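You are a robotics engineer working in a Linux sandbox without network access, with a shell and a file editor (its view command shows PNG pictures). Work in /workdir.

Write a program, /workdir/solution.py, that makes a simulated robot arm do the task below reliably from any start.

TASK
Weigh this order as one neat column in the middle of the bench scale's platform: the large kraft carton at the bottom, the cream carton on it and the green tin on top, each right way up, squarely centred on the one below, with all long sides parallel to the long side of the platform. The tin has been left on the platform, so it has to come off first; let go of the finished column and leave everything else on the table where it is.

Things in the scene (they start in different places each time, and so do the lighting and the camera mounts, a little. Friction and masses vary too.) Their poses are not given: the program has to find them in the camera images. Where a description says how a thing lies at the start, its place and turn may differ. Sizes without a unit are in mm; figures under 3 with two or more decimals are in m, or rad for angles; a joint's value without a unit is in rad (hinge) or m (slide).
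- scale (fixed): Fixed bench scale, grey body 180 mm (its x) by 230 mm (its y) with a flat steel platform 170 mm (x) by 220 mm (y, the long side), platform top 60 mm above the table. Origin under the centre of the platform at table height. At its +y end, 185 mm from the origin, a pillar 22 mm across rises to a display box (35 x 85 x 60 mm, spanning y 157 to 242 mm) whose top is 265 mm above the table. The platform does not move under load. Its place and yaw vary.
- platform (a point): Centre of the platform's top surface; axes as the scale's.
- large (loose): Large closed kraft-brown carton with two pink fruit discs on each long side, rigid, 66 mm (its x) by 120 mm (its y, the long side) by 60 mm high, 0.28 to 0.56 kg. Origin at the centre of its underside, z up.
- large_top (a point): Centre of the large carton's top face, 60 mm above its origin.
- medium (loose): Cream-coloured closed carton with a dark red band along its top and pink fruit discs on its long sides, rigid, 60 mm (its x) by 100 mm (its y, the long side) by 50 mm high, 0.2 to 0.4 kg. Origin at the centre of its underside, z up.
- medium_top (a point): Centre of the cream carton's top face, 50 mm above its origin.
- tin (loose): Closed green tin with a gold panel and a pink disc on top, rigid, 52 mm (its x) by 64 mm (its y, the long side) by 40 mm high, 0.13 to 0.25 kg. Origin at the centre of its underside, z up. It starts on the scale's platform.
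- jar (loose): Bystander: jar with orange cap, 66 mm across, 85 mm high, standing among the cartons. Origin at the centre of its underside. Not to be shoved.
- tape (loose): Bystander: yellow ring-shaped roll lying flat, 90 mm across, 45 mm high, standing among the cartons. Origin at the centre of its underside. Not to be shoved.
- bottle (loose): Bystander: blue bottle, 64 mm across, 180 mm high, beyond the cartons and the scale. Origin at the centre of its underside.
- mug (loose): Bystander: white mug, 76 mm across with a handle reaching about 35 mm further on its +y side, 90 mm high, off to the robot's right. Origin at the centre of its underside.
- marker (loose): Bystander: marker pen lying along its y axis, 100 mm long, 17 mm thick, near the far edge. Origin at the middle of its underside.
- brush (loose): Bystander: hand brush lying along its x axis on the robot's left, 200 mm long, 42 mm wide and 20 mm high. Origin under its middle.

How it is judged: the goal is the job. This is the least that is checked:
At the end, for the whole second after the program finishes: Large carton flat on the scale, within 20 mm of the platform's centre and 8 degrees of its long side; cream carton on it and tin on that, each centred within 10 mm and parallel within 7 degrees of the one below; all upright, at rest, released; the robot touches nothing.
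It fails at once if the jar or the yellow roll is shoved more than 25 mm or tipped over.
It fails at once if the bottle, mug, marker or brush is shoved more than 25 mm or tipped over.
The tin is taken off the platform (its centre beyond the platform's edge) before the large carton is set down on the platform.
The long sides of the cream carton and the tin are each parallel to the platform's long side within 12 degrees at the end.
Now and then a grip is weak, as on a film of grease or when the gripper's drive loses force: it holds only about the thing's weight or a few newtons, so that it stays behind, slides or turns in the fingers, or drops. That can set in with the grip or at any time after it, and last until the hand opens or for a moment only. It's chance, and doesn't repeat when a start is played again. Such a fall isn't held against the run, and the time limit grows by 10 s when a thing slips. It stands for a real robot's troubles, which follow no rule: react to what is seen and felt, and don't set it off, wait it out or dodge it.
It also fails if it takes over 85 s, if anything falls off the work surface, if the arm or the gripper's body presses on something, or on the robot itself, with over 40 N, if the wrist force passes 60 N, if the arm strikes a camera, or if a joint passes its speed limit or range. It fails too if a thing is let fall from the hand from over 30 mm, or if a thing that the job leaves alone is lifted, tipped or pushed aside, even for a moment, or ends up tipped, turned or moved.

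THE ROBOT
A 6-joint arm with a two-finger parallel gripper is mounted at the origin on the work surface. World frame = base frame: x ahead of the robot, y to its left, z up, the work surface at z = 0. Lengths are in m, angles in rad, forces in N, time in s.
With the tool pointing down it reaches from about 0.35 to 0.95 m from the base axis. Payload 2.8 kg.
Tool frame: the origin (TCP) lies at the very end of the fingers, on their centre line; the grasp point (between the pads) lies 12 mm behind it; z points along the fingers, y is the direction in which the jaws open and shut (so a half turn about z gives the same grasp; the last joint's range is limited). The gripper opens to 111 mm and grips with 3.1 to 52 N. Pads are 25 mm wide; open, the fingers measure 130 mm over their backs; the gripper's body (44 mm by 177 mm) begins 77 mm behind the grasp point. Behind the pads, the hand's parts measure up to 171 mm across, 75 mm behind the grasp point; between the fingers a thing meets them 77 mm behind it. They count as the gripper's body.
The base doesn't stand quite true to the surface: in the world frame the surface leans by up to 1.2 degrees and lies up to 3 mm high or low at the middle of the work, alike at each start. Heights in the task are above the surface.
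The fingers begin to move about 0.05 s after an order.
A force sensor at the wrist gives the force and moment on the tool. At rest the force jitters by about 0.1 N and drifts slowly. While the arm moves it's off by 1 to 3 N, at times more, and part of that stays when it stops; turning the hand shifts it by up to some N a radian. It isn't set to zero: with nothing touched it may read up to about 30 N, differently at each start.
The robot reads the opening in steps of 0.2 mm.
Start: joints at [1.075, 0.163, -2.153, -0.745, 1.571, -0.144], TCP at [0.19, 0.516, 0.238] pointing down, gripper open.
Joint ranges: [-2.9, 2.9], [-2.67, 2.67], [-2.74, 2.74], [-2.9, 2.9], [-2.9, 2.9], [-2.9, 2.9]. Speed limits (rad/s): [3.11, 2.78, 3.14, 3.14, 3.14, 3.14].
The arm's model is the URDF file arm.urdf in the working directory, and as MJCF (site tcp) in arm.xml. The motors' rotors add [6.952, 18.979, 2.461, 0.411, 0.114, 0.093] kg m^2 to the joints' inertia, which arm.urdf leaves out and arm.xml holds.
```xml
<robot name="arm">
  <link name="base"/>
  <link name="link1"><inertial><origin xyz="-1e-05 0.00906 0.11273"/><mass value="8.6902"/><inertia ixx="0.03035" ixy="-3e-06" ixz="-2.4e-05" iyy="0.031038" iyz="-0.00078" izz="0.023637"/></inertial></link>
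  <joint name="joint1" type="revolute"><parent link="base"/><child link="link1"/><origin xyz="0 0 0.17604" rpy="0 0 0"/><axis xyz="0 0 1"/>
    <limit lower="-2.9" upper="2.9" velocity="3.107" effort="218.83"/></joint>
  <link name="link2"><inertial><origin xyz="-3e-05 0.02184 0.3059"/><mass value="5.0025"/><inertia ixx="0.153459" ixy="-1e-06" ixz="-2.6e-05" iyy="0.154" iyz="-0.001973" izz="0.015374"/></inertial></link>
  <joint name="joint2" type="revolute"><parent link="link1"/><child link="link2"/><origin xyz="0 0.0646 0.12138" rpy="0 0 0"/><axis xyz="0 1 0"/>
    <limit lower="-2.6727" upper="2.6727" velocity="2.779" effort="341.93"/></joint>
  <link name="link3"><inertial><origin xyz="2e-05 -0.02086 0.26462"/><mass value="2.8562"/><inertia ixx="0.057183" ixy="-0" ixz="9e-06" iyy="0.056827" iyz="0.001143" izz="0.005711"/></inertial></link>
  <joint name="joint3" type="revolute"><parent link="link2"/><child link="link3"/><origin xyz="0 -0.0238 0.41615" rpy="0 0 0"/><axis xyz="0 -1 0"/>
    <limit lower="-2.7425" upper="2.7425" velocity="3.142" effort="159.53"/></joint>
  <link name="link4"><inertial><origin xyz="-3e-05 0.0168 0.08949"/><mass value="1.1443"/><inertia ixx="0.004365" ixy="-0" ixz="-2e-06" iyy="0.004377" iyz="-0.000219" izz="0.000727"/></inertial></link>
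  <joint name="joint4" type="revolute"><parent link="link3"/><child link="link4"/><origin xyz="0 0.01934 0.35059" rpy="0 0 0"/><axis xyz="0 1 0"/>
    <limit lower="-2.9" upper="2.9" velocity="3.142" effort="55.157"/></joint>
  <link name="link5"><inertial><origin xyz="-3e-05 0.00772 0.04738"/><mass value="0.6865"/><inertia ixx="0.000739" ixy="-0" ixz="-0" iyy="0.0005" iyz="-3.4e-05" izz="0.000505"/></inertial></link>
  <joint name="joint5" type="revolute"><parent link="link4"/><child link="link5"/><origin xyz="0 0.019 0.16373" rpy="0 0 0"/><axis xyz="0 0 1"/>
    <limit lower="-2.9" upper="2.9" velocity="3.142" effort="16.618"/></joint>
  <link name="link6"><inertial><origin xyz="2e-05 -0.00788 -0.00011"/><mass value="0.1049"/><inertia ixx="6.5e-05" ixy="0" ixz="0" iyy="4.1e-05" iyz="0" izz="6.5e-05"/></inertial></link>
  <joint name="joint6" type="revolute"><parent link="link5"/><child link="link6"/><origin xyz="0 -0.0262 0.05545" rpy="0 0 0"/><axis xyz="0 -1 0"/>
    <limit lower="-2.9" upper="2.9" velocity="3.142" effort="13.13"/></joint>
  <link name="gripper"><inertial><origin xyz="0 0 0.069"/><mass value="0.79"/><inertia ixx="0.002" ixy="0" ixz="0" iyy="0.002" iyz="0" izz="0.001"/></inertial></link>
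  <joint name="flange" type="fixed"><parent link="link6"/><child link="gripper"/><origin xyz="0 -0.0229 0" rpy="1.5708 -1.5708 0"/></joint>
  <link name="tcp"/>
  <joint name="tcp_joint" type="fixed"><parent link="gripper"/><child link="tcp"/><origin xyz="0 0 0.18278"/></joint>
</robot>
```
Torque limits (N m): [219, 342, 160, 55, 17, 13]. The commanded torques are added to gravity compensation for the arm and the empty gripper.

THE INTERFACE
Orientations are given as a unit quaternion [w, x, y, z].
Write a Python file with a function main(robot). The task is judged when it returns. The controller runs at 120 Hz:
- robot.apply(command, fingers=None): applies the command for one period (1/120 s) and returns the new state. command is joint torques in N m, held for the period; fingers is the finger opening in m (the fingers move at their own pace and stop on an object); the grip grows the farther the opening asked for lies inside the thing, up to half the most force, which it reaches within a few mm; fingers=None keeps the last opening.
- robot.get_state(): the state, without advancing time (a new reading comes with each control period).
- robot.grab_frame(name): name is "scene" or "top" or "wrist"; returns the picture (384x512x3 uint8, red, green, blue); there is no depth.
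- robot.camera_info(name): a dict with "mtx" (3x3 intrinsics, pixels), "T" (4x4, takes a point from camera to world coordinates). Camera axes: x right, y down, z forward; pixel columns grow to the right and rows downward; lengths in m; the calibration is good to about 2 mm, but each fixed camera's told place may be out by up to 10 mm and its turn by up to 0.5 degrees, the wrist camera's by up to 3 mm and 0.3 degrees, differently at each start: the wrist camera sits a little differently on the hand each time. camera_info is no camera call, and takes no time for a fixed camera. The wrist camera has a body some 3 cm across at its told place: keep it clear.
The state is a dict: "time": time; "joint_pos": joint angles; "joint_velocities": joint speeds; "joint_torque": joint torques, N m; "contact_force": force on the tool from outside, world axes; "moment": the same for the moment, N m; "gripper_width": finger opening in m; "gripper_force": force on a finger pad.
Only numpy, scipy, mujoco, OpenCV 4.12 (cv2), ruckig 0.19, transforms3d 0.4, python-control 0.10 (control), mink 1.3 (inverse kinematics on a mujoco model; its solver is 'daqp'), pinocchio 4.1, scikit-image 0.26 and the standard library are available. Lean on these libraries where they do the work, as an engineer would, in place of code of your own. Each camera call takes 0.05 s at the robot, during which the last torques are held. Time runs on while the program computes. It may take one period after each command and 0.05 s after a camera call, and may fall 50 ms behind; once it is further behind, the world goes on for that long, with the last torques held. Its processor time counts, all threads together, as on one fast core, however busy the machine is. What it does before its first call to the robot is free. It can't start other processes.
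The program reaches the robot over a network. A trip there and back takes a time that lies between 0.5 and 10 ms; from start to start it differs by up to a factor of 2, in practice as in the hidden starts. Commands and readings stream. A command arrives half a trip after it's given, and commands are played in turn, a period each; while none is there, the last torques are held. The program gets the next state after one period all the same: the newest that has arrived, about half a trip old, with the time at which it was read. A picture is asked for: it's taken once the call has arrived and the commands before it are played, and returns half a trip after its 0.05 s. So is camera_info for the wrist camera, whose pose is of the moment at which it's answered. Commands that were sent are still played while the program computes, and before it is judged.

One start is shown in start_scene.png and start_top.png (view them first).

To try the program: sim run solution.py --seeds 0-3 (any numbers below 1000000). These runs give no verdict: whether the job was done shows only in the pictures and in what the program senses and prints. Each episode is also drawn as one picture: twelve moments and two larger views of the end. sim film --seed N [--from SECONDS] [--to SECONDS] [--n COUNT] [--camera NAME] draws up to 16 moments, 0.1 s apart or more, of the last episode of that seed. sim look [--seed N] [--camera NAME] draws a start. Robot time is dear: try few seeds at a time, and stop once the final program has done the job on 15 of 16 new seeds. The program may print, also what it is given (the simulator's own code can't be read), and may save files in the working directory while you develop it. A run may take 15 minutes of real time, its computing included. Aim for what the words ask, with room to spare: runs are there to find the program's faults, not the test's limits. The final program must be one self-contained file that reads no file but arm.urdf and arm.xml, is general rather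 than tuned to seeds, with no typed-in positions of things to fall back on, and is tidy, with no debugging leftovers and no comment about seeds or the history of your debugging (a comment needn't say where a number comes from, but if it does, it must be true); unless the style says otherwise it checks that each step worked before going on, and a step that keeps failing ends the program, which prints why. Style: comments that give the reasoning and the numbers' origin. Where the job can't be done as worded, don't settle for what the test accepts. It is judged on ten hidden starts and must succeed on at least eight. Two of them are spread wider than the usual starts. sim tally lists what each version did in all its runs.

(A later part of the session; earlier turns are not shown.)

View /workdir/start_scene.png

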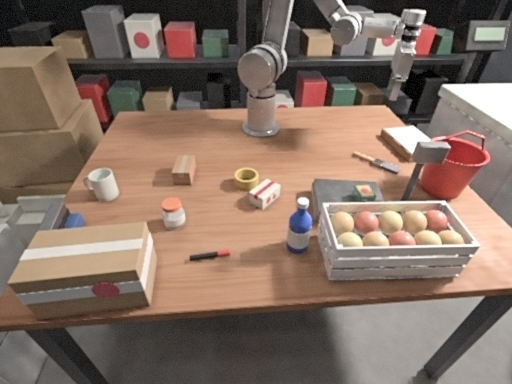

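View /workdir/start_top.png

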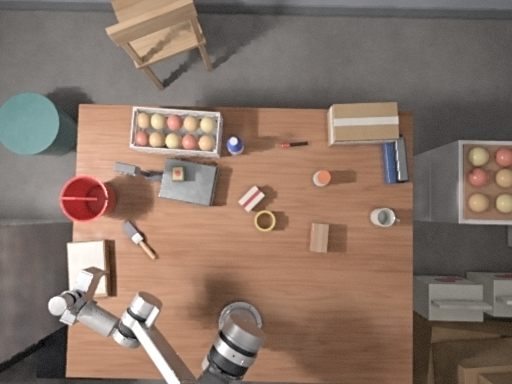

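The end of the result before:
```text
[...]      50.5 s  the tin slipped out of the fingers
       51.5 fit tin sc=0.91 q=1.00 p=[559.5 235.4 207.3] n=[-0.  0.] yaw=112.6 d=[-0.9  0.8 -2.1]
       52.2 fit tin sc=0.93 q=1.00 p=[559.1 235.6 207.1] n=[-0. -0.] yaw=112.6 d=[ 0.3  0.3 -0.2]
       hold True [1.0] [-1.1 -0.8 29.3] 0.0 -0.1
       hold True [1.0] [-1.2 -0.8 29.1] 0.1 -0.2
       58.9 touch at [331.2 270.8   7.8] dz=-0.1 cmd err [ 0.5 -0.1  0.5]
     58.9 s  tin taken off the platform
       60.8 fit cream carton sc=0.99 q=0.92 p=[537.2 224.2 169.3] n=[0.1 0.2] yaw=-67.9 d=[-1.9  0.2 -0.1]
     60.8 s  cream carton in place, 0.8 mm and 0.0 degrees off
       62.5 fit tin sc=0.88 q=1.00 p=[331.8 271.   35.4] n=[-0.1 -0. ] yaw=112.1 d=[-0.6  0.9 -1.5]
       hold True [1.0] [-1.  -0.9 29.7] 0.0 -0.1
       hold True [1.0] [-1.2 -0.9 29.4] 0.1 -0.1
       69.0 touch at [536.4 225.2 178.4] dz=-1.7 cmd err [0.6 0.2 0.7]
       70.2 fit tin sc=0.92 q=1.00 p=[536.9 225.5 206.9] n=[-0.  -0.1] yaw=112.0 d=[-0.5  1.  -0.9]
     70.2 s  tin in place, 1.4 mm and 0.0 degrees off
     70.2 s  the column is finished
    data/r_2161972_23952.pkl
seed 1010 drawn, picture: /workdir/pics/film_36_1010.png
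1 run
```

```bash
cd /workdir; python3 - <<'E'
import sys,pickle,numpy as np; sys.path[:0]=['.','dev']; from plot import plot; import cv2
V,L=pickle.load(open('data/r_2161972_23952.pkl','rb')); F=L[:,19:22]-L[0,19:22]; n=np.linalg.norm(F,axis=1); print(np.unique(L[n>12,0].round(1)))
o=[]
for a,b in ((32.4,34.6),(48.6,50.8)):
    k=(L[:,0]>a)&(L[:,0]<b); t=L[k,0]; plot([('F',t,F[k].T),('w',t,L[k][:,[22,30]].T),('z',t,L[k,26])],'p.png',900,150); o.append(cv2.imread('p.png'))
cv2.imwrite('p.png',np.hstack(o))
E
sim film --seed 1010 --from 48.7 --to 50.3 --n 16 --camera wrist
```

View /workdir/p.png

View /workdir/pics/part_6_1010.png

```text
[ 5.5  5.6 14.  33.2 33.3 33.4 40.8 58.3 58.4]
picture: /workdir/pics/part_6_1010.png
```

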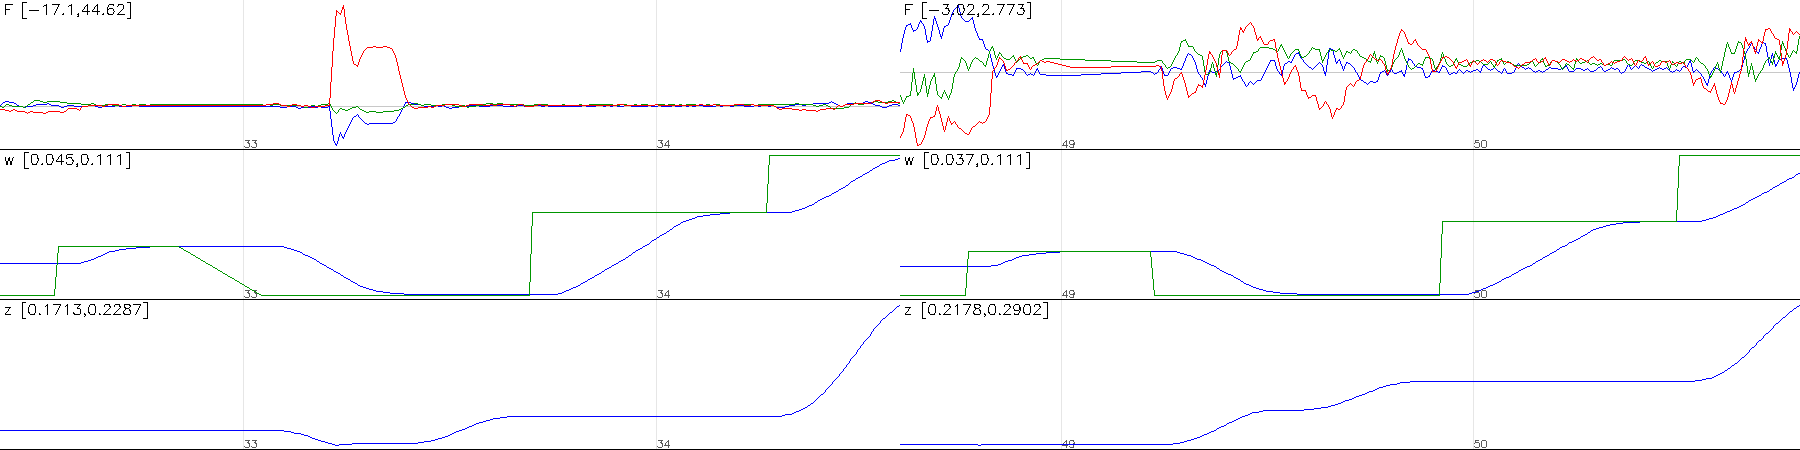

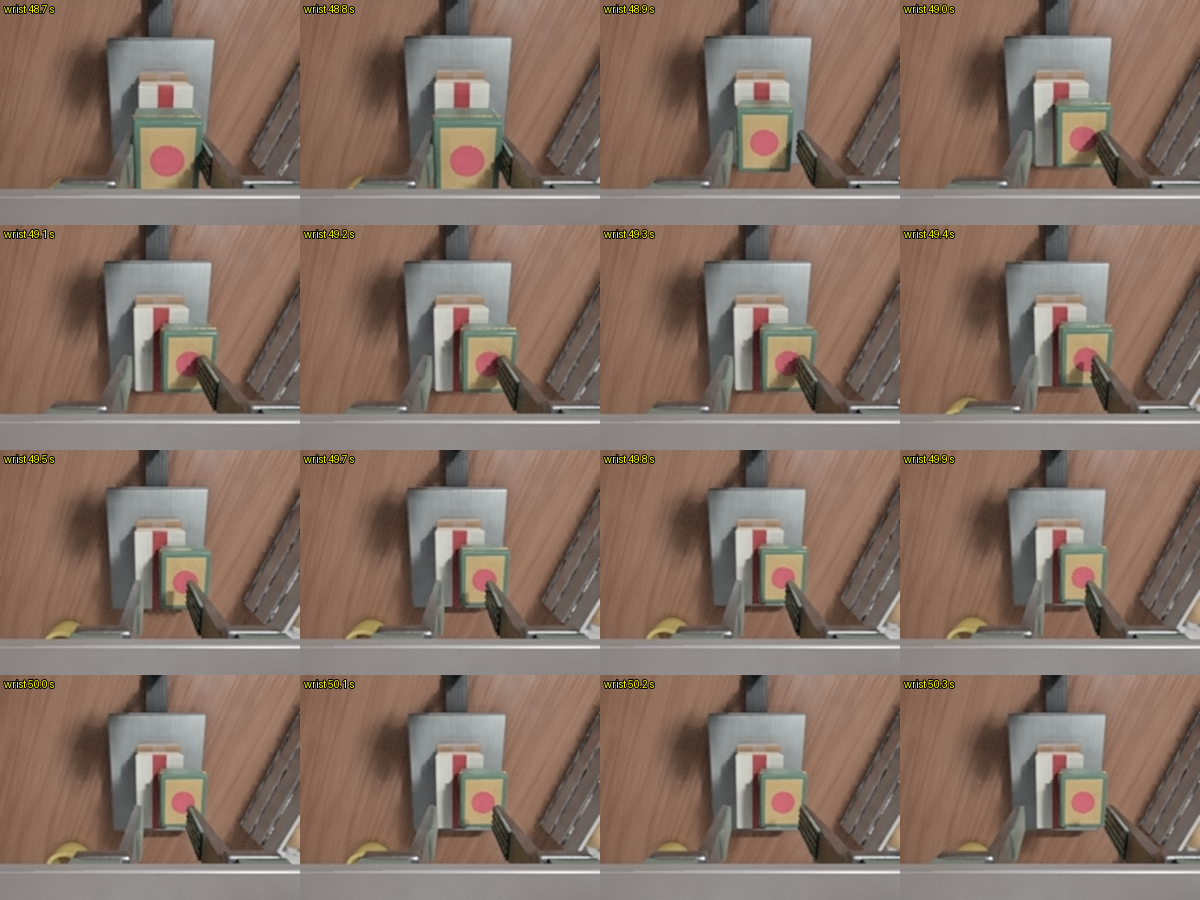

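```bash
cd /workdir; python3 - <<'E'
import sys; sys.path.insert(0,'dev'); from ed import Ed
r=Ed()
r('if moved[1] > best[1] + 0.02:','if moved[1] > max(best[1] + 0.02, CLEAR_FIT):  # one of so many tries is always fair')
r('line_to_height(grip.pose[2]), 0.10, 1.0,','line_to_height(grip.pose[2]), GUARDED_SPEED, 1.0,')
r('follow(near, 0.06, 1.0,','follow(near, GUARDED_SPEED, 1.0,')
r('''KNOCK_FORCE = 25.0''','''GUARDED_SPEED = 0.05  # meeting something hard at 0.06 m/s was measured at 27 N, of 60 allowed
KNOCK_FORCE = 25.0''')
r('BANDWIDTH = 22.0    #','BANDWIDTH = 22.0      #'); r('TOUCH_FORCE = 5.0   #','TOUCH_FORCE = 5.0     #'); r('KNOCK_FORCE = 25.0  #','KNOCK_FORCE = 25.0    #')
r('  # one of so many tries is always fair','  # with so many tries, a fair fit can be luck')
r.save()
E
python3 -m pyflakes solution.py; awk 'length>120' solution.py; for s in 2001-2004 2005-2008; do sim run solution.py --seeds $s | grep -v -e drawn -e printed; done; python3 dev/ends.py $(seq 2001 2008)
```

View /workdir/m.png

```text
seed 2001: ran (40.81 s, 1.38 s of it while the program computed)
  peaks (forces smoothed over 0.04 s; joint_speed as a share of its limit): {'wrist_N': 7.87, 'joint_speed': 0.6}
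      9.1 s  tin taken off the platform
     18.9 s  large carton in place, 1.3 mm and 0.1 degrees off
     29.7 s  cream carton in place, 0.3 mm and 0.0 degrees off
     39.5 s  tin in place, 0.7 mm and 0.0 degrees off
     39.5 s  the column is finished
seed 2002: ran (40.53 s, 1.57 s of it while the program computed)
  peaks (forces smoothed over 0.04 s; joint_speed as a share of its limit): {'wrist_N': 6.96, 'joint_speed': 0.6}
      9.0 s  tin taken off the platform
     20.1 s  large carton in place, 0.1 mm and 0.0 degrees off
     29.6 s  cream carton in place, 0.5 mm and 0.1 degrees off
     39.2 s  tin in place, 1.2 mm and 0.0 degrees off
     39.2 s  the column is finished
seed 2003: ran (42.58 s, 1.42 s of it while the program computed)
  peaks (forces smoothed over 0.04 s; joint_speed as a share of its limit): {'wrist_N': 6.03, 'joint_speed': 0.6}
      9.2 s  tin taken off the platform
     20.8 s  large carton in place, 0.6 mm and 0.1 degrees off
     31.3 s  cream carton in place, 0.1 mm and 0.2 degrees off
     41.2 s  tin in place, 1.1 mm and 0.0 degrees off
     41.2 s  the column is finished
seed 2004: ran (41.23 s, 1.38 s of it while the program computed)
  peaks (forces smoothed over 0.04 s; joint_speed as a share of its limit): {'wrist_N': 5.33, 'joint_speed': 0.6}
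      8.9 s  tin taken off the platform
     19.4 s  large carton in place, 0.4 mm and 0.1 degrees off
     30.1 s  cream carton in place, 0.4 mm and 0.0 degrees off
     39.9 s  tin in place, 1.4 mm and 0.0 degrees off
     39.9 s  the column is finished
4 run
seed 2005: ran (41.45 s, 1.45 s of it while the program computed)
  peaks (forces smoothed over 0.04 s; joint_speed as a share of its limit): {'wrist_N': 6.95, 'joint_speed': 0.58}
      8.9 s  tin taken off the platform
     19.7 s  large carton in place, 1.2 mm and 0.1 degrees off
     30.3 s  cream carton in place, 0.5 mm and 0.1 degrees off
     40.1 s  tin in place, 0.9 mm and 0.1 degrees off
     40.1 s  the column is finished
seed 2006: ran (40.07 s, 1.44 s of it while the program computed)
  peaks (forces smoothed over 0.04 s; joint_speed as a share of its limit): {'wrist_N': 6.83, 'joint_speed': 0.6}
      9.3 s  tin taken off the platform
     19.7 s  large carton in place, 0.5 mm and 0.1 degrees off
     28.9 s  cream carton in place, 0.5 mm and 0.0 degrees off
     38.7 s  tin in place, 1.0 mm and 0.0 degrees off
     38.7 s  the column is finished
seed 2007: ran (40.88 s, 1.4 s of it while the program computed)
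  peaks (forces smoothed over 0.04 s; joint_speed as a share of its limit): {'wrist_N': 6.05, 'joint_speed': 0.6}
      9.6 s  tin taken off the platform
     19.5 s  large carton in place, 0.9 mm and 0.1 degrees off
     29.8 s  cream carton in place, 0.4 mm and 0.0 degrees off
     39.5 s  tin in place, 1.5 mm and 0.1 degrees off
     39.5 s  the column is finished
seed 2008: ran (42.08 s, 1.43 s of it while the program computed)
  peaks (forces smoothed over 0.04 s; joint_speed as a share of its limit): {'wrist_N': 8.1, 'joint_speed': 0.59}
      9.1 s  tin taken off the platform
     20.4 s  large carton in place, 0.8 mm and 0.1 degrees off
     30.7 s  cream carton in place, 0.6 mm and 0.0 degrees off
     40.7 s  tin in place, 1.5 mm and 0.1 degrees off
     40.7 s  the column is finished
4 run
```

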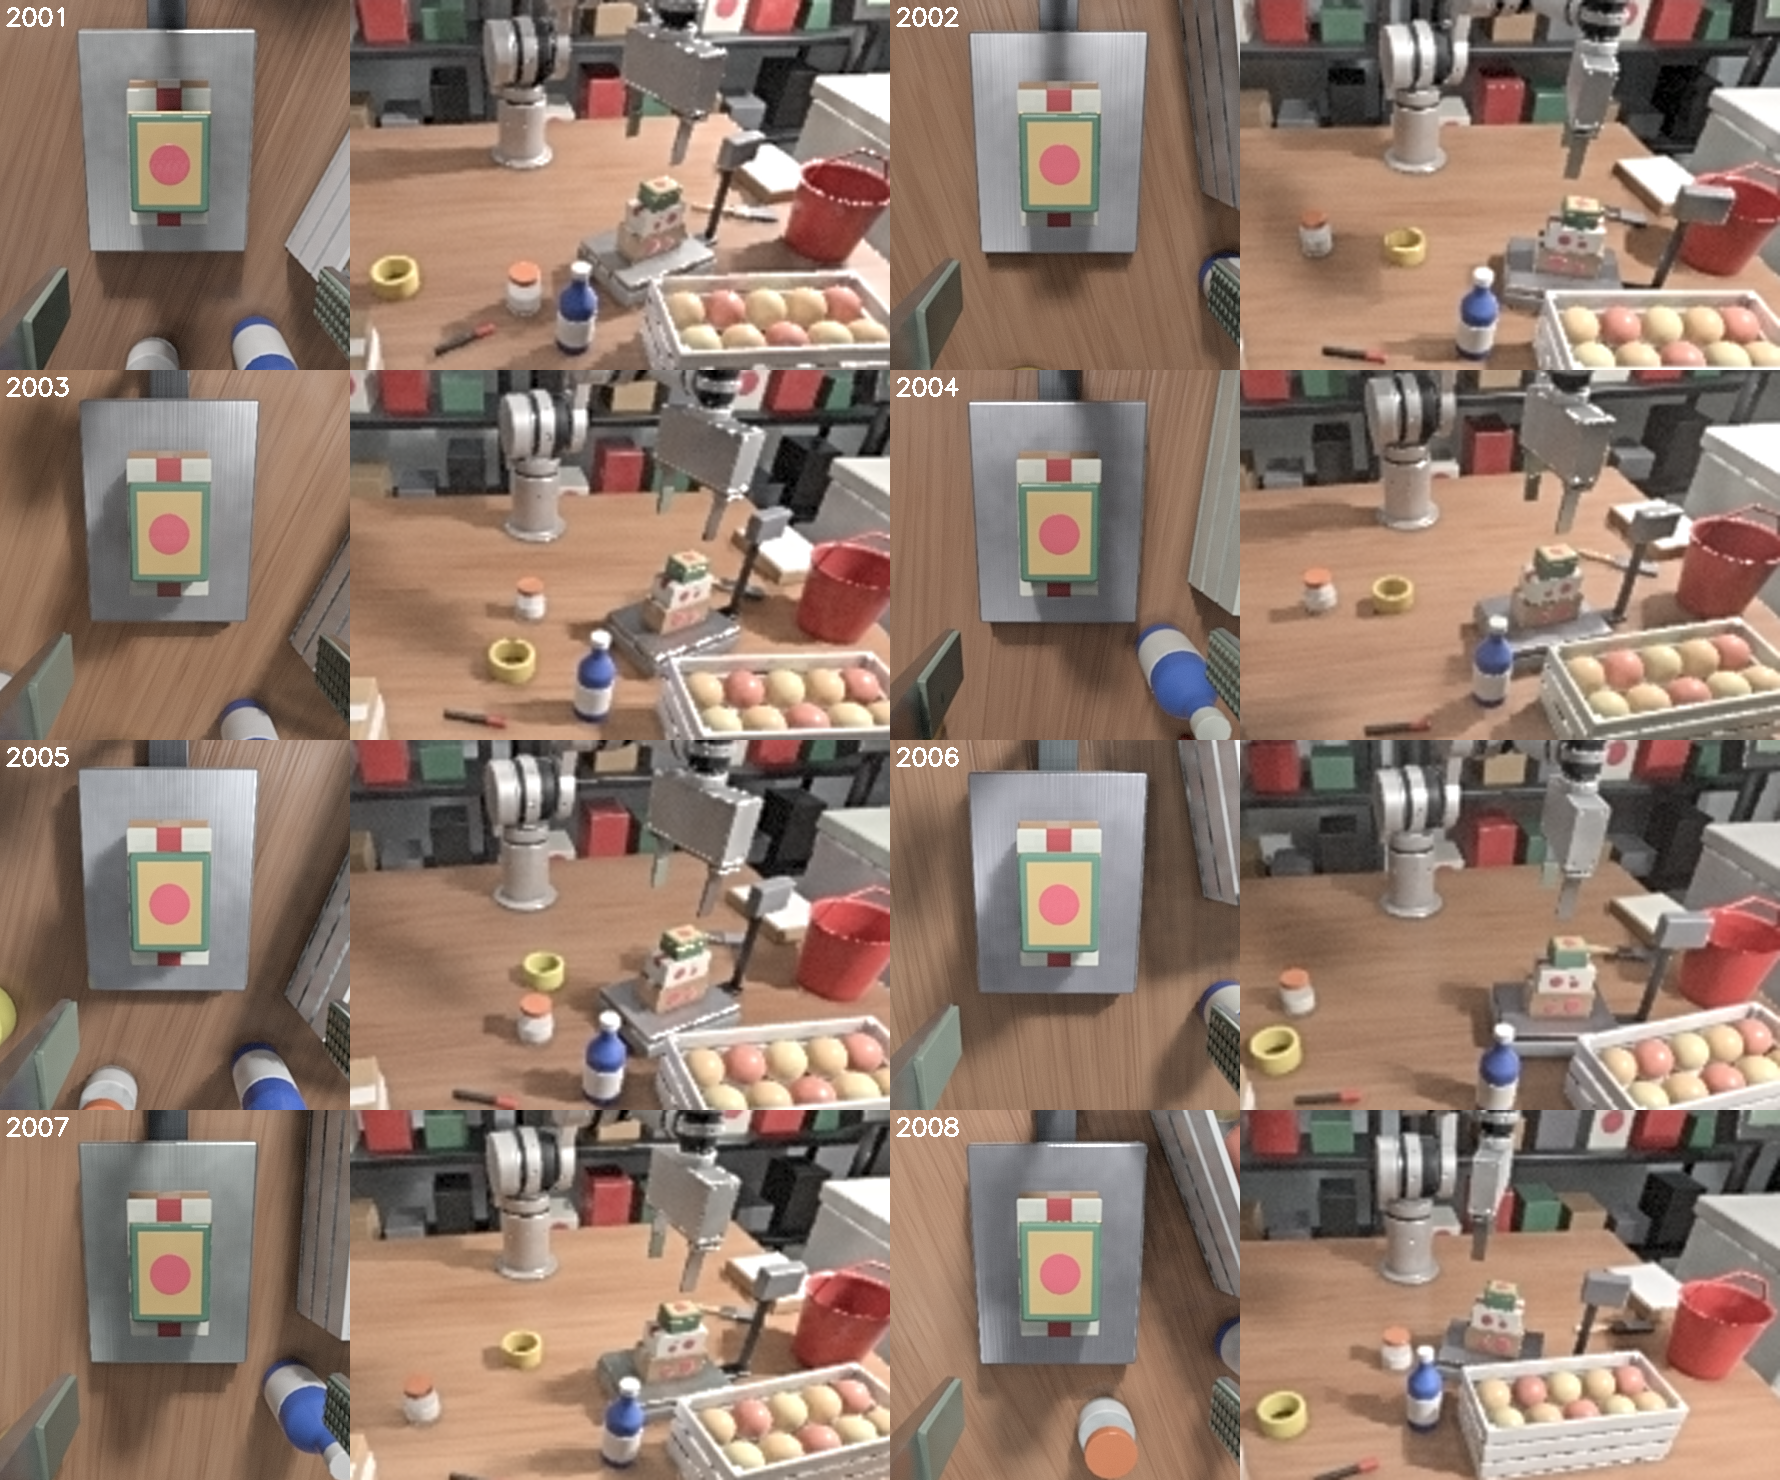

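```bash
cd /workdir; for s in 2009-2012 2013-2016; do sim run solution.py --seeds $s | grep -v -e drawn -e printed; done; python3 dev/ends.py $(seq 2009 2016); sim tally | tail -4
```

View /workdir/m.png

```text
seed 2009: ran (49.88 s, 1.7 s of it while the program computed)
  peaks (forces smoothed over 0.04 s; joint_speed as a share of its limit): {'wrist_N': 6.4, 'joint_speed': 0.6}
      7.9 s  the grip on the tin did not hold, so it was put back
     17.4 s  tin taken off the platform
     27.8 s  large carton in place, 1.2 mm and 0.0 degrees off
     38.7 s  cream carton in place, 0.9 mm and 0.1 degrees off
     48.6 s  tin in place, 0.9 mm and 0.1 degrees off
     48.6 s  the column is finished
seed 2010: ran (40.09 s, 1.41 s of it while the program computed)
  peaks (forces smoothed over 0.04 s; joint_speed as a share of its limit): {'wrist_N': 7.62, 'joint_speed': 0.6}
      8.9 s  tin taken off the platform
     19.5 s  large carton in place, 0.8 mm and 0.2 degrees off
     28.9 s  cream carton in place, 0.4 mm and 0.2 degrees off
     38.7 s  tin in place, 2.0 mm and 0.2 degrees off
     38.7 s  the column is finished
seed 2011: ran (48.7 s, 2.04 s of it while the program computed)
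  peaks (forces smoothed over 0.04 s; joint_speed as a share of its limit): {'wrist_N': 7.55, 'joint_speed': 0.59}
      9.8 s  tin taken off the platform
     16.6 s  the large carton slipped out of the fingers
     27.5 s  large carton in place, 1.0 mm and 0.3 degrees off
     37.6 s  cream carton in place, 0.4 mm and 0.1 degrees off
     47.4 s  tin in place, 1.2 mm and 0.1 degrees off
     47.4 s  the column is finished
seed 2012: ran (41.34 s, 1.63 s of it while the program computed)
  peaks (forces smoothed over 0.04 s; joint_speed as a share of its limit): {'wrist_N': 8.43, 'joint_speed': 0.59}
      8.9 s  tin taken off the platform
     20.2 s  large carton in place, 0.6 mm and 0.1 degrees off
     30.1 s  cream carton in place, 0.6 mm and 0.0 degrees off
     40.0 s  tin in place, 1.4 mm and 0.1 degrees off
     40.0 s  the column is finished
4 run
seed 2013: ran (39.59 s, 1.47 s of it while the program computed)
  peaks (forces smoothed over 0.04 s; joint_speed as a share of its limit): {'wrist_N': 6.8, 'joint_speed': 0.6}
      9.1 s  tin taken off the platform
     18.9 s  large carton in place, 1.1 mm and 0.0 degrees off
     28.7 s  cream carton in place, 0.8 mm and 0.1 degrees off
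     38.2 s  tin in place, 1.1 mm and 0.1 degrees off
     38.2 s  the column is finished
seed 2014: ran (43.06 s, 1.43 s of it while the program computed)
  peaks (forces smoothed over 0.04 s; joint_speed as a share of its limit): {'wrist_N': 5.54, 'joint_speed': 0.6}
     11.9 s  tin taken off the platform
     21.9 s  large carton in place, 0.0 mm and 0.1 degrees off
     32.0 s  cream carton in place, 0.5 mm and 0.0 degrees off
     41.7 s  tin in place, 1.4 mm and 0.0 degrees off
     41.7 s  the column is finished
seed 2015: ran (42.32 s, 1.8 s of it while the program computed)
  peaks (forces smoothed over 0.04 s; joint_speed as a share of its limit): {'wrist_N': 5.79, 'joint_speed': 0.6}
      5.8 s  the tin has slid -5 mm and turned 0 degrees in the fingers
     10.3 s  tin taken off the platform
     21.6 s  large carton in place, 0.8 mm and 0.1 degrees off
     31.1 s  cream carton in place, 0.7 mm and 0.0 degrees off
     41.0 s  tin in place, 0.9 mm and 0.1 degrees off
     41.0 s  the column is finished
seed 2016: ran (41.9 s, 1.6 s of it while the program computed)
  peaks (forces smoothed over 0.04 s; joint_speed as a share of its limit): {'wrist_N': 6.43, 'joint_speed': 0.6}
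      9.7 s  tin taken off the platform
     20.3 s  large carton in place, 0.7 mm and 0.1 degrees off
     28.1 s  the cream carton has slid 13 mm and turned 0 degrees in the fingers
     30.8 s  cream carton in place, 0.5 mm and 0.1 degrees off
     40.5 s  tin in place, 1.1 mm and 0.2 degrees off
     40.5 s  the column is finished
4 run
version 13, solution.py: 16 runs, on seeds 1001-1016; peak wrist force 36 N, highest fall 2 mm, largest shift of a thing to be left alone 0 mm
version 14, dev/run.py: 1 runs, on seeds 1010; peak wrist force 9 N, highest fall 24 mm, largest shift of a thing to be left alone 0 mm
version 15, dev/run.py: 1 runs, on seeds 1010; peak wrist force 27 N, highest fall 19 mm, largest shift of a thing to be left alone 0 mm
version 16, solution.py as it stands: 16 runs, on seeds 2001-2016; peak wrist force 8 N, highest fall 45 mm, largest shift of a thing to be left alone 0 mm
```

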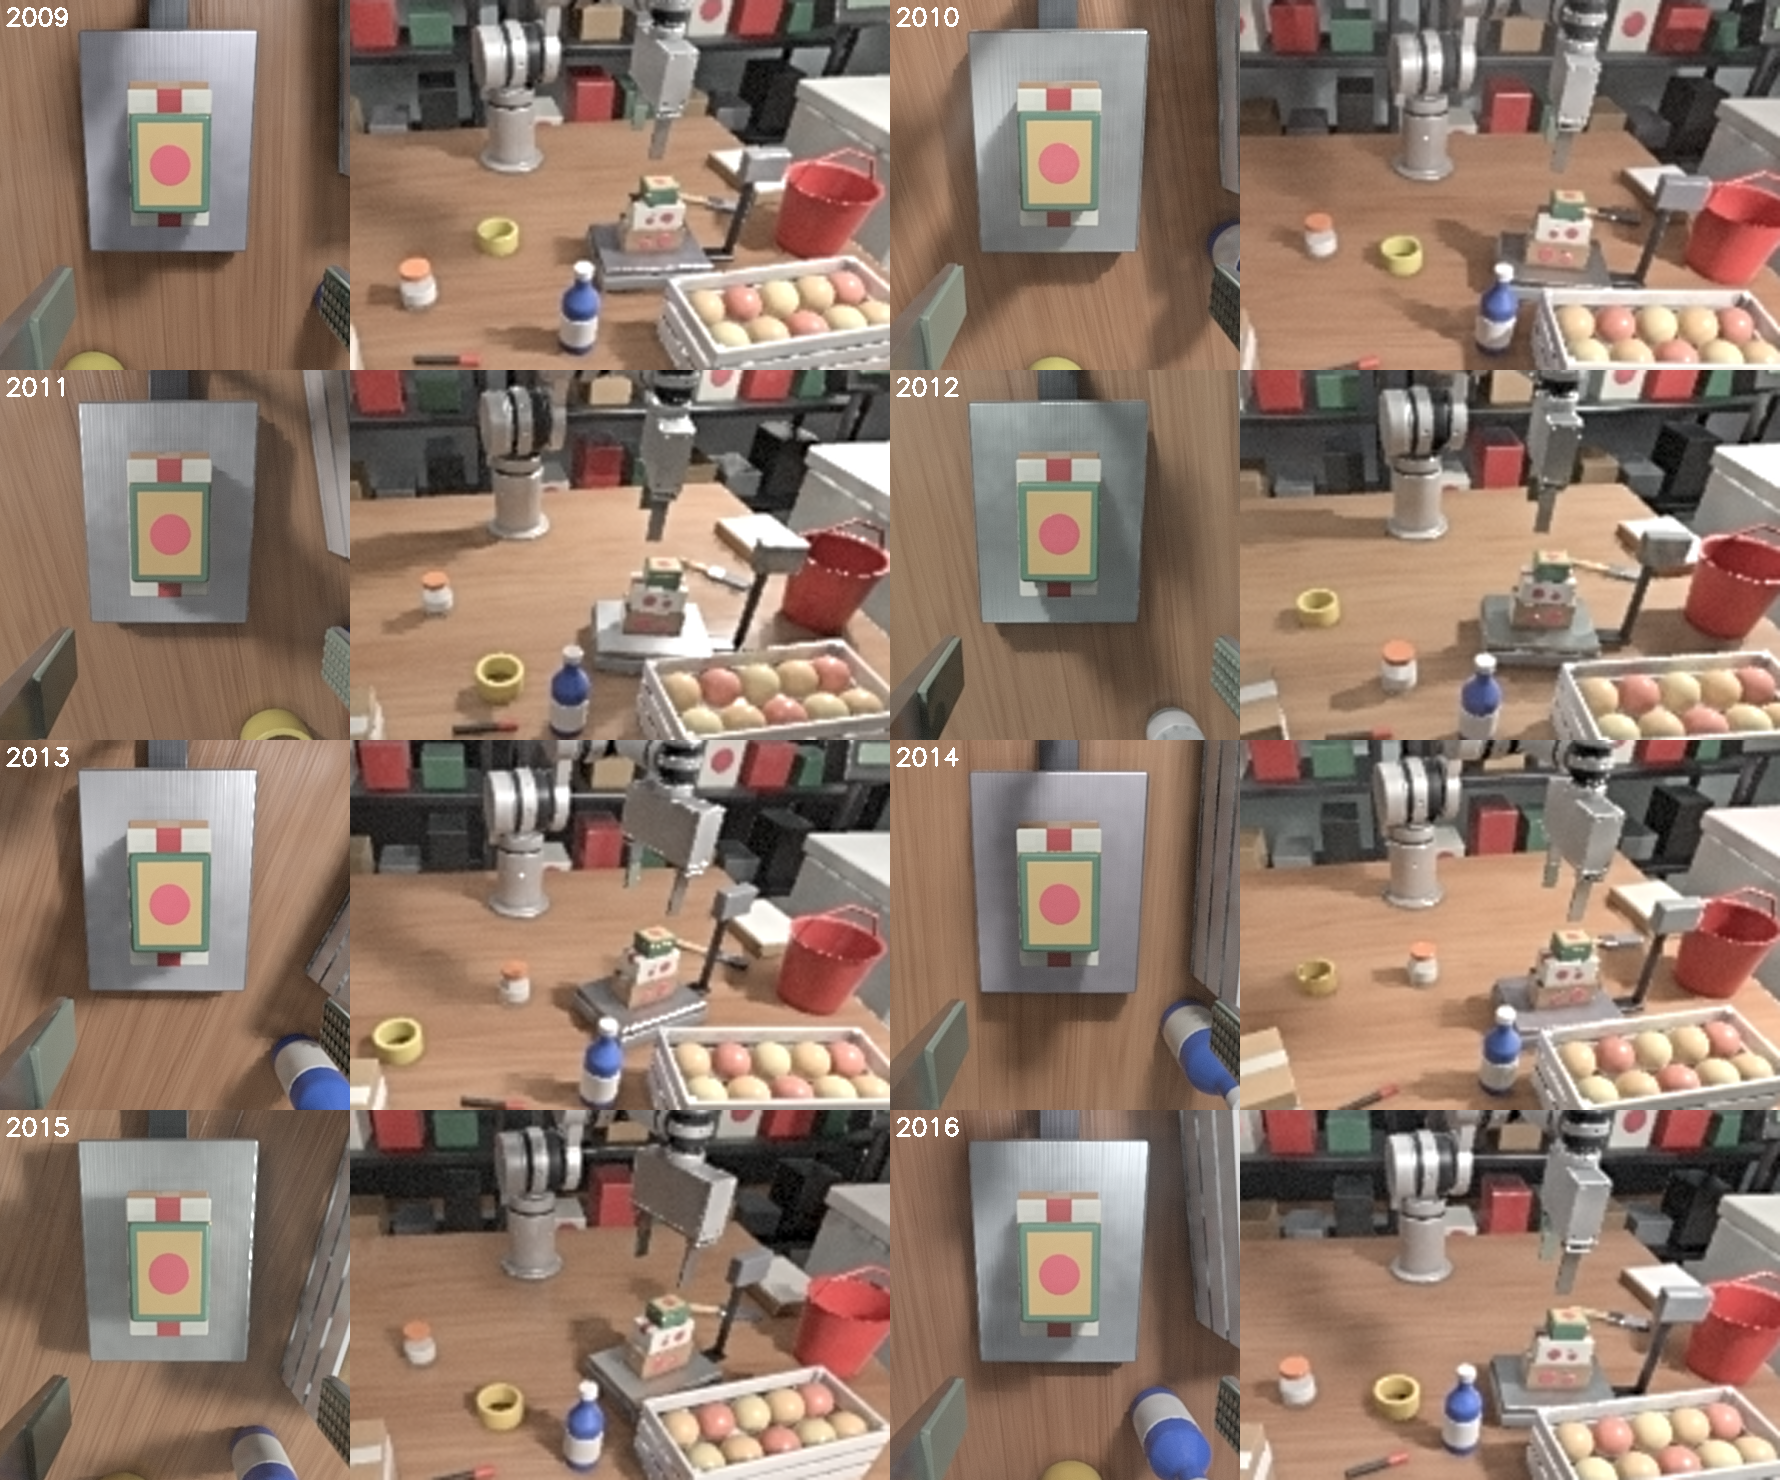

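```bash
cd /workdir; a=$(sim film --seed 2011 --from 15.0 --to 16.1 --n 12 --camera wrist | awk '{print $2}'); b=$(sim film --seed 2009 --from 5.2 --to 7.9 --n 12 --camera wrist | awk '{print $2}'); python3 -c "
import cv2,numpy as np; cv2.imwrite('m.png',np.vstack([cv2.imread('$a'),cv2.imread('$b')]))"; grep -n -i -E "seed|debug|print|open\(" solution.py; wc -l solution.py
```

View /workdir/m.png

```text
535:def footprint(points):
588:                other &= cv2.dilate(footprint(shadow), brush(0.012)) == 0
625:                    heights = np.maximum(heights, footprint(points) * np.float32(points[:, 2].max()))
630:        first, second = (footprint(solids(thing, self.poses[thing])[0]) for thing in things)
701:        print(f"{self.arm.state['time']:5.1f} s  {text}")
1117:        print(f"Stopped: {failure}")
1117 solution.py
```

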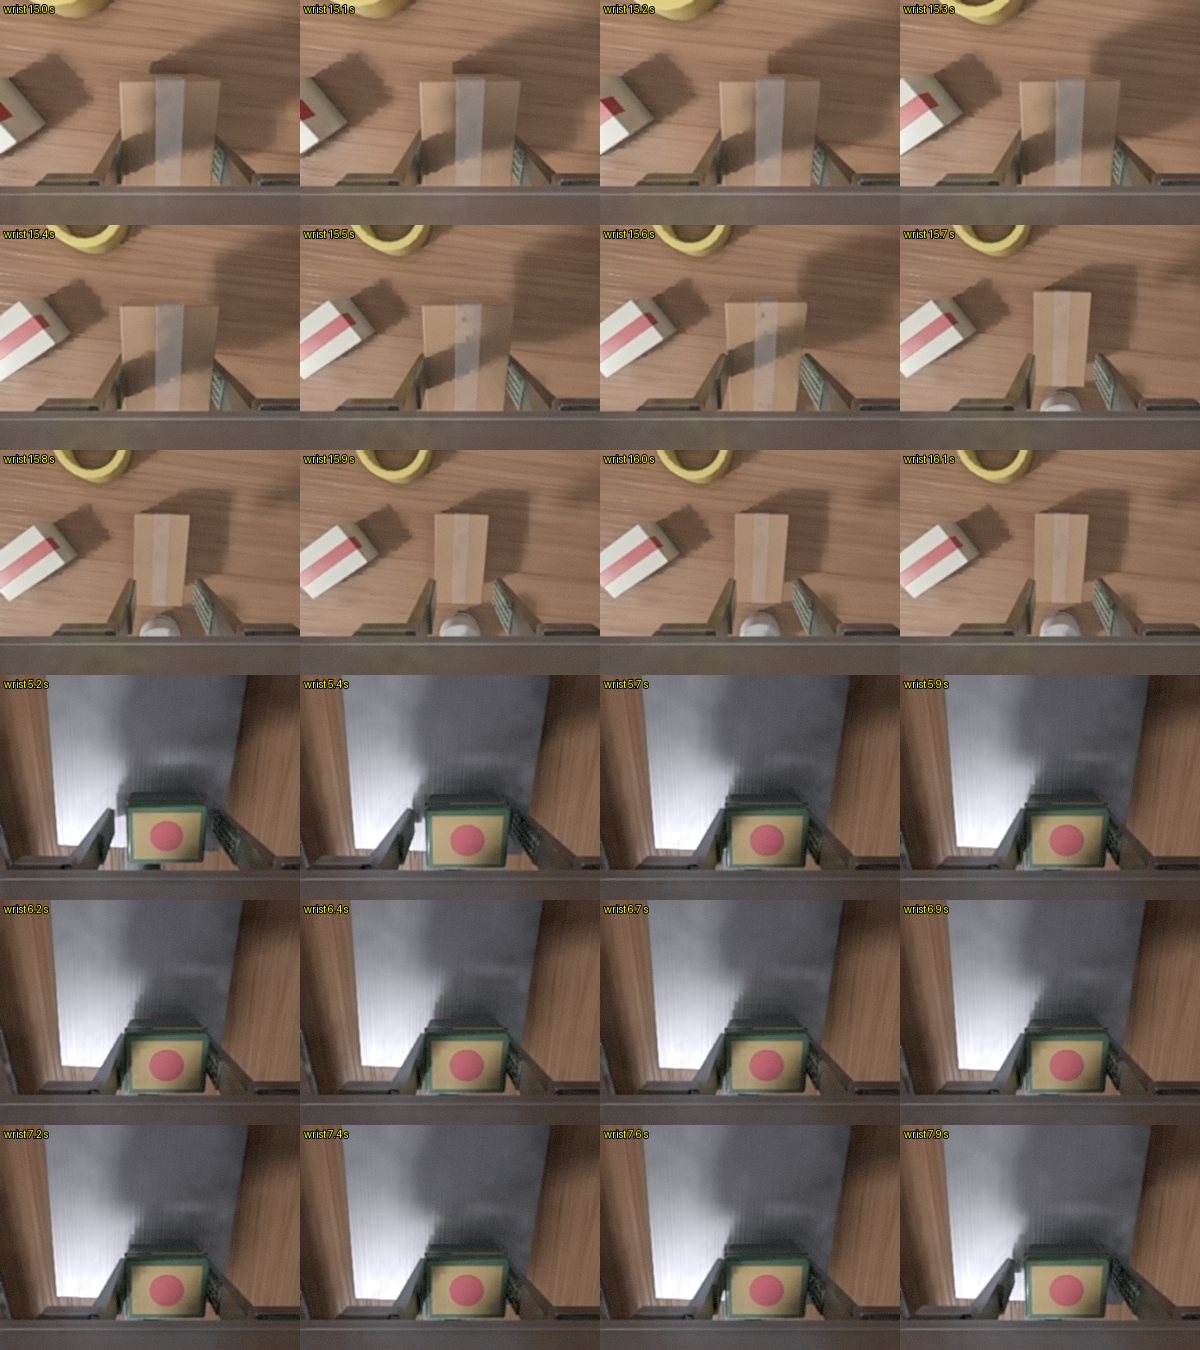

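```bash
cd /workdir && python -m py_compile solution.py && wc -l solution.py && grep -n -i -E "seed|debug|TODO|imwrite|open\(" solution.py; sim tally | tail -40
```

```text
1117 solution.py
versions 1-4: 6 runs
version 5, dev/run.py: 4 runs, on seeds 4,9,17,19; peak wrist force 7 N, highest fall 0 mm, largest shift of a thing to be left alone 0 mm
version 6, dev/run.py: 1 runs, on seeds 2; peak wrist force 9 N, highest fall 0 mm, largest shift of a thing to be left alone 0 mm
version 7, dev/run.py: 1 runs, on seeds 3; peak wrist force 3 N, highest fall 10 mm, largest shift of a thing to be left alone 0 mm
version 8, dev/run.py: 1 runs, on seeds 5; peak wrist force 6 N, highest fall 4 mm, largest shift of a thing to be left alone 0 mm
version 9, dev/run.py: 2 runs, on seeds 4,65; peak wrist force 6 N, highest fall 1 mm, largest shift of a thing to be left alone 0 mm
version 10, dev/run.py: 1 runs, on seeds 37; peak wrist force 7 N, highest fall 82 mm, largest shift of a thing to be left alone 0 mm
version 11, dev/run.py: 1 runs, on seeds 34; peak wrist force 8 N, highest fall 23 mm, largest shift of a thing to be left alone 0 mm
version 12, dev/run.py: 1 runs, on seeds 51; peak wrist force 20 N, highest fall 73 mm, largest shift of a thing to be left alone 0 mm
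version 13, solution.py: 16 runs, on seeds 1001-1016; peak wrist force 36 N, highest fall 2 mm, largest shift of a thing to be left alone 0 mm
version 14, dev/run.py: 1 runs, on seeds 1010; peak wrist force 9 N, highest fall 24 mm, largest shift of a thing to be left alone 0 mm
version 15, dev/run.py: 1 runs, on seeds 1010; peak wrist force 27 N, highest fall 19 mm, largest shift of a thing to be left alone 0 mm
version 16, solution.py as it stands: 16 runs, on seeds 2001-2016; peak wrist force 8 N, highest fall 45 mm, largest shift of a thing to be left alone 0 mm
```

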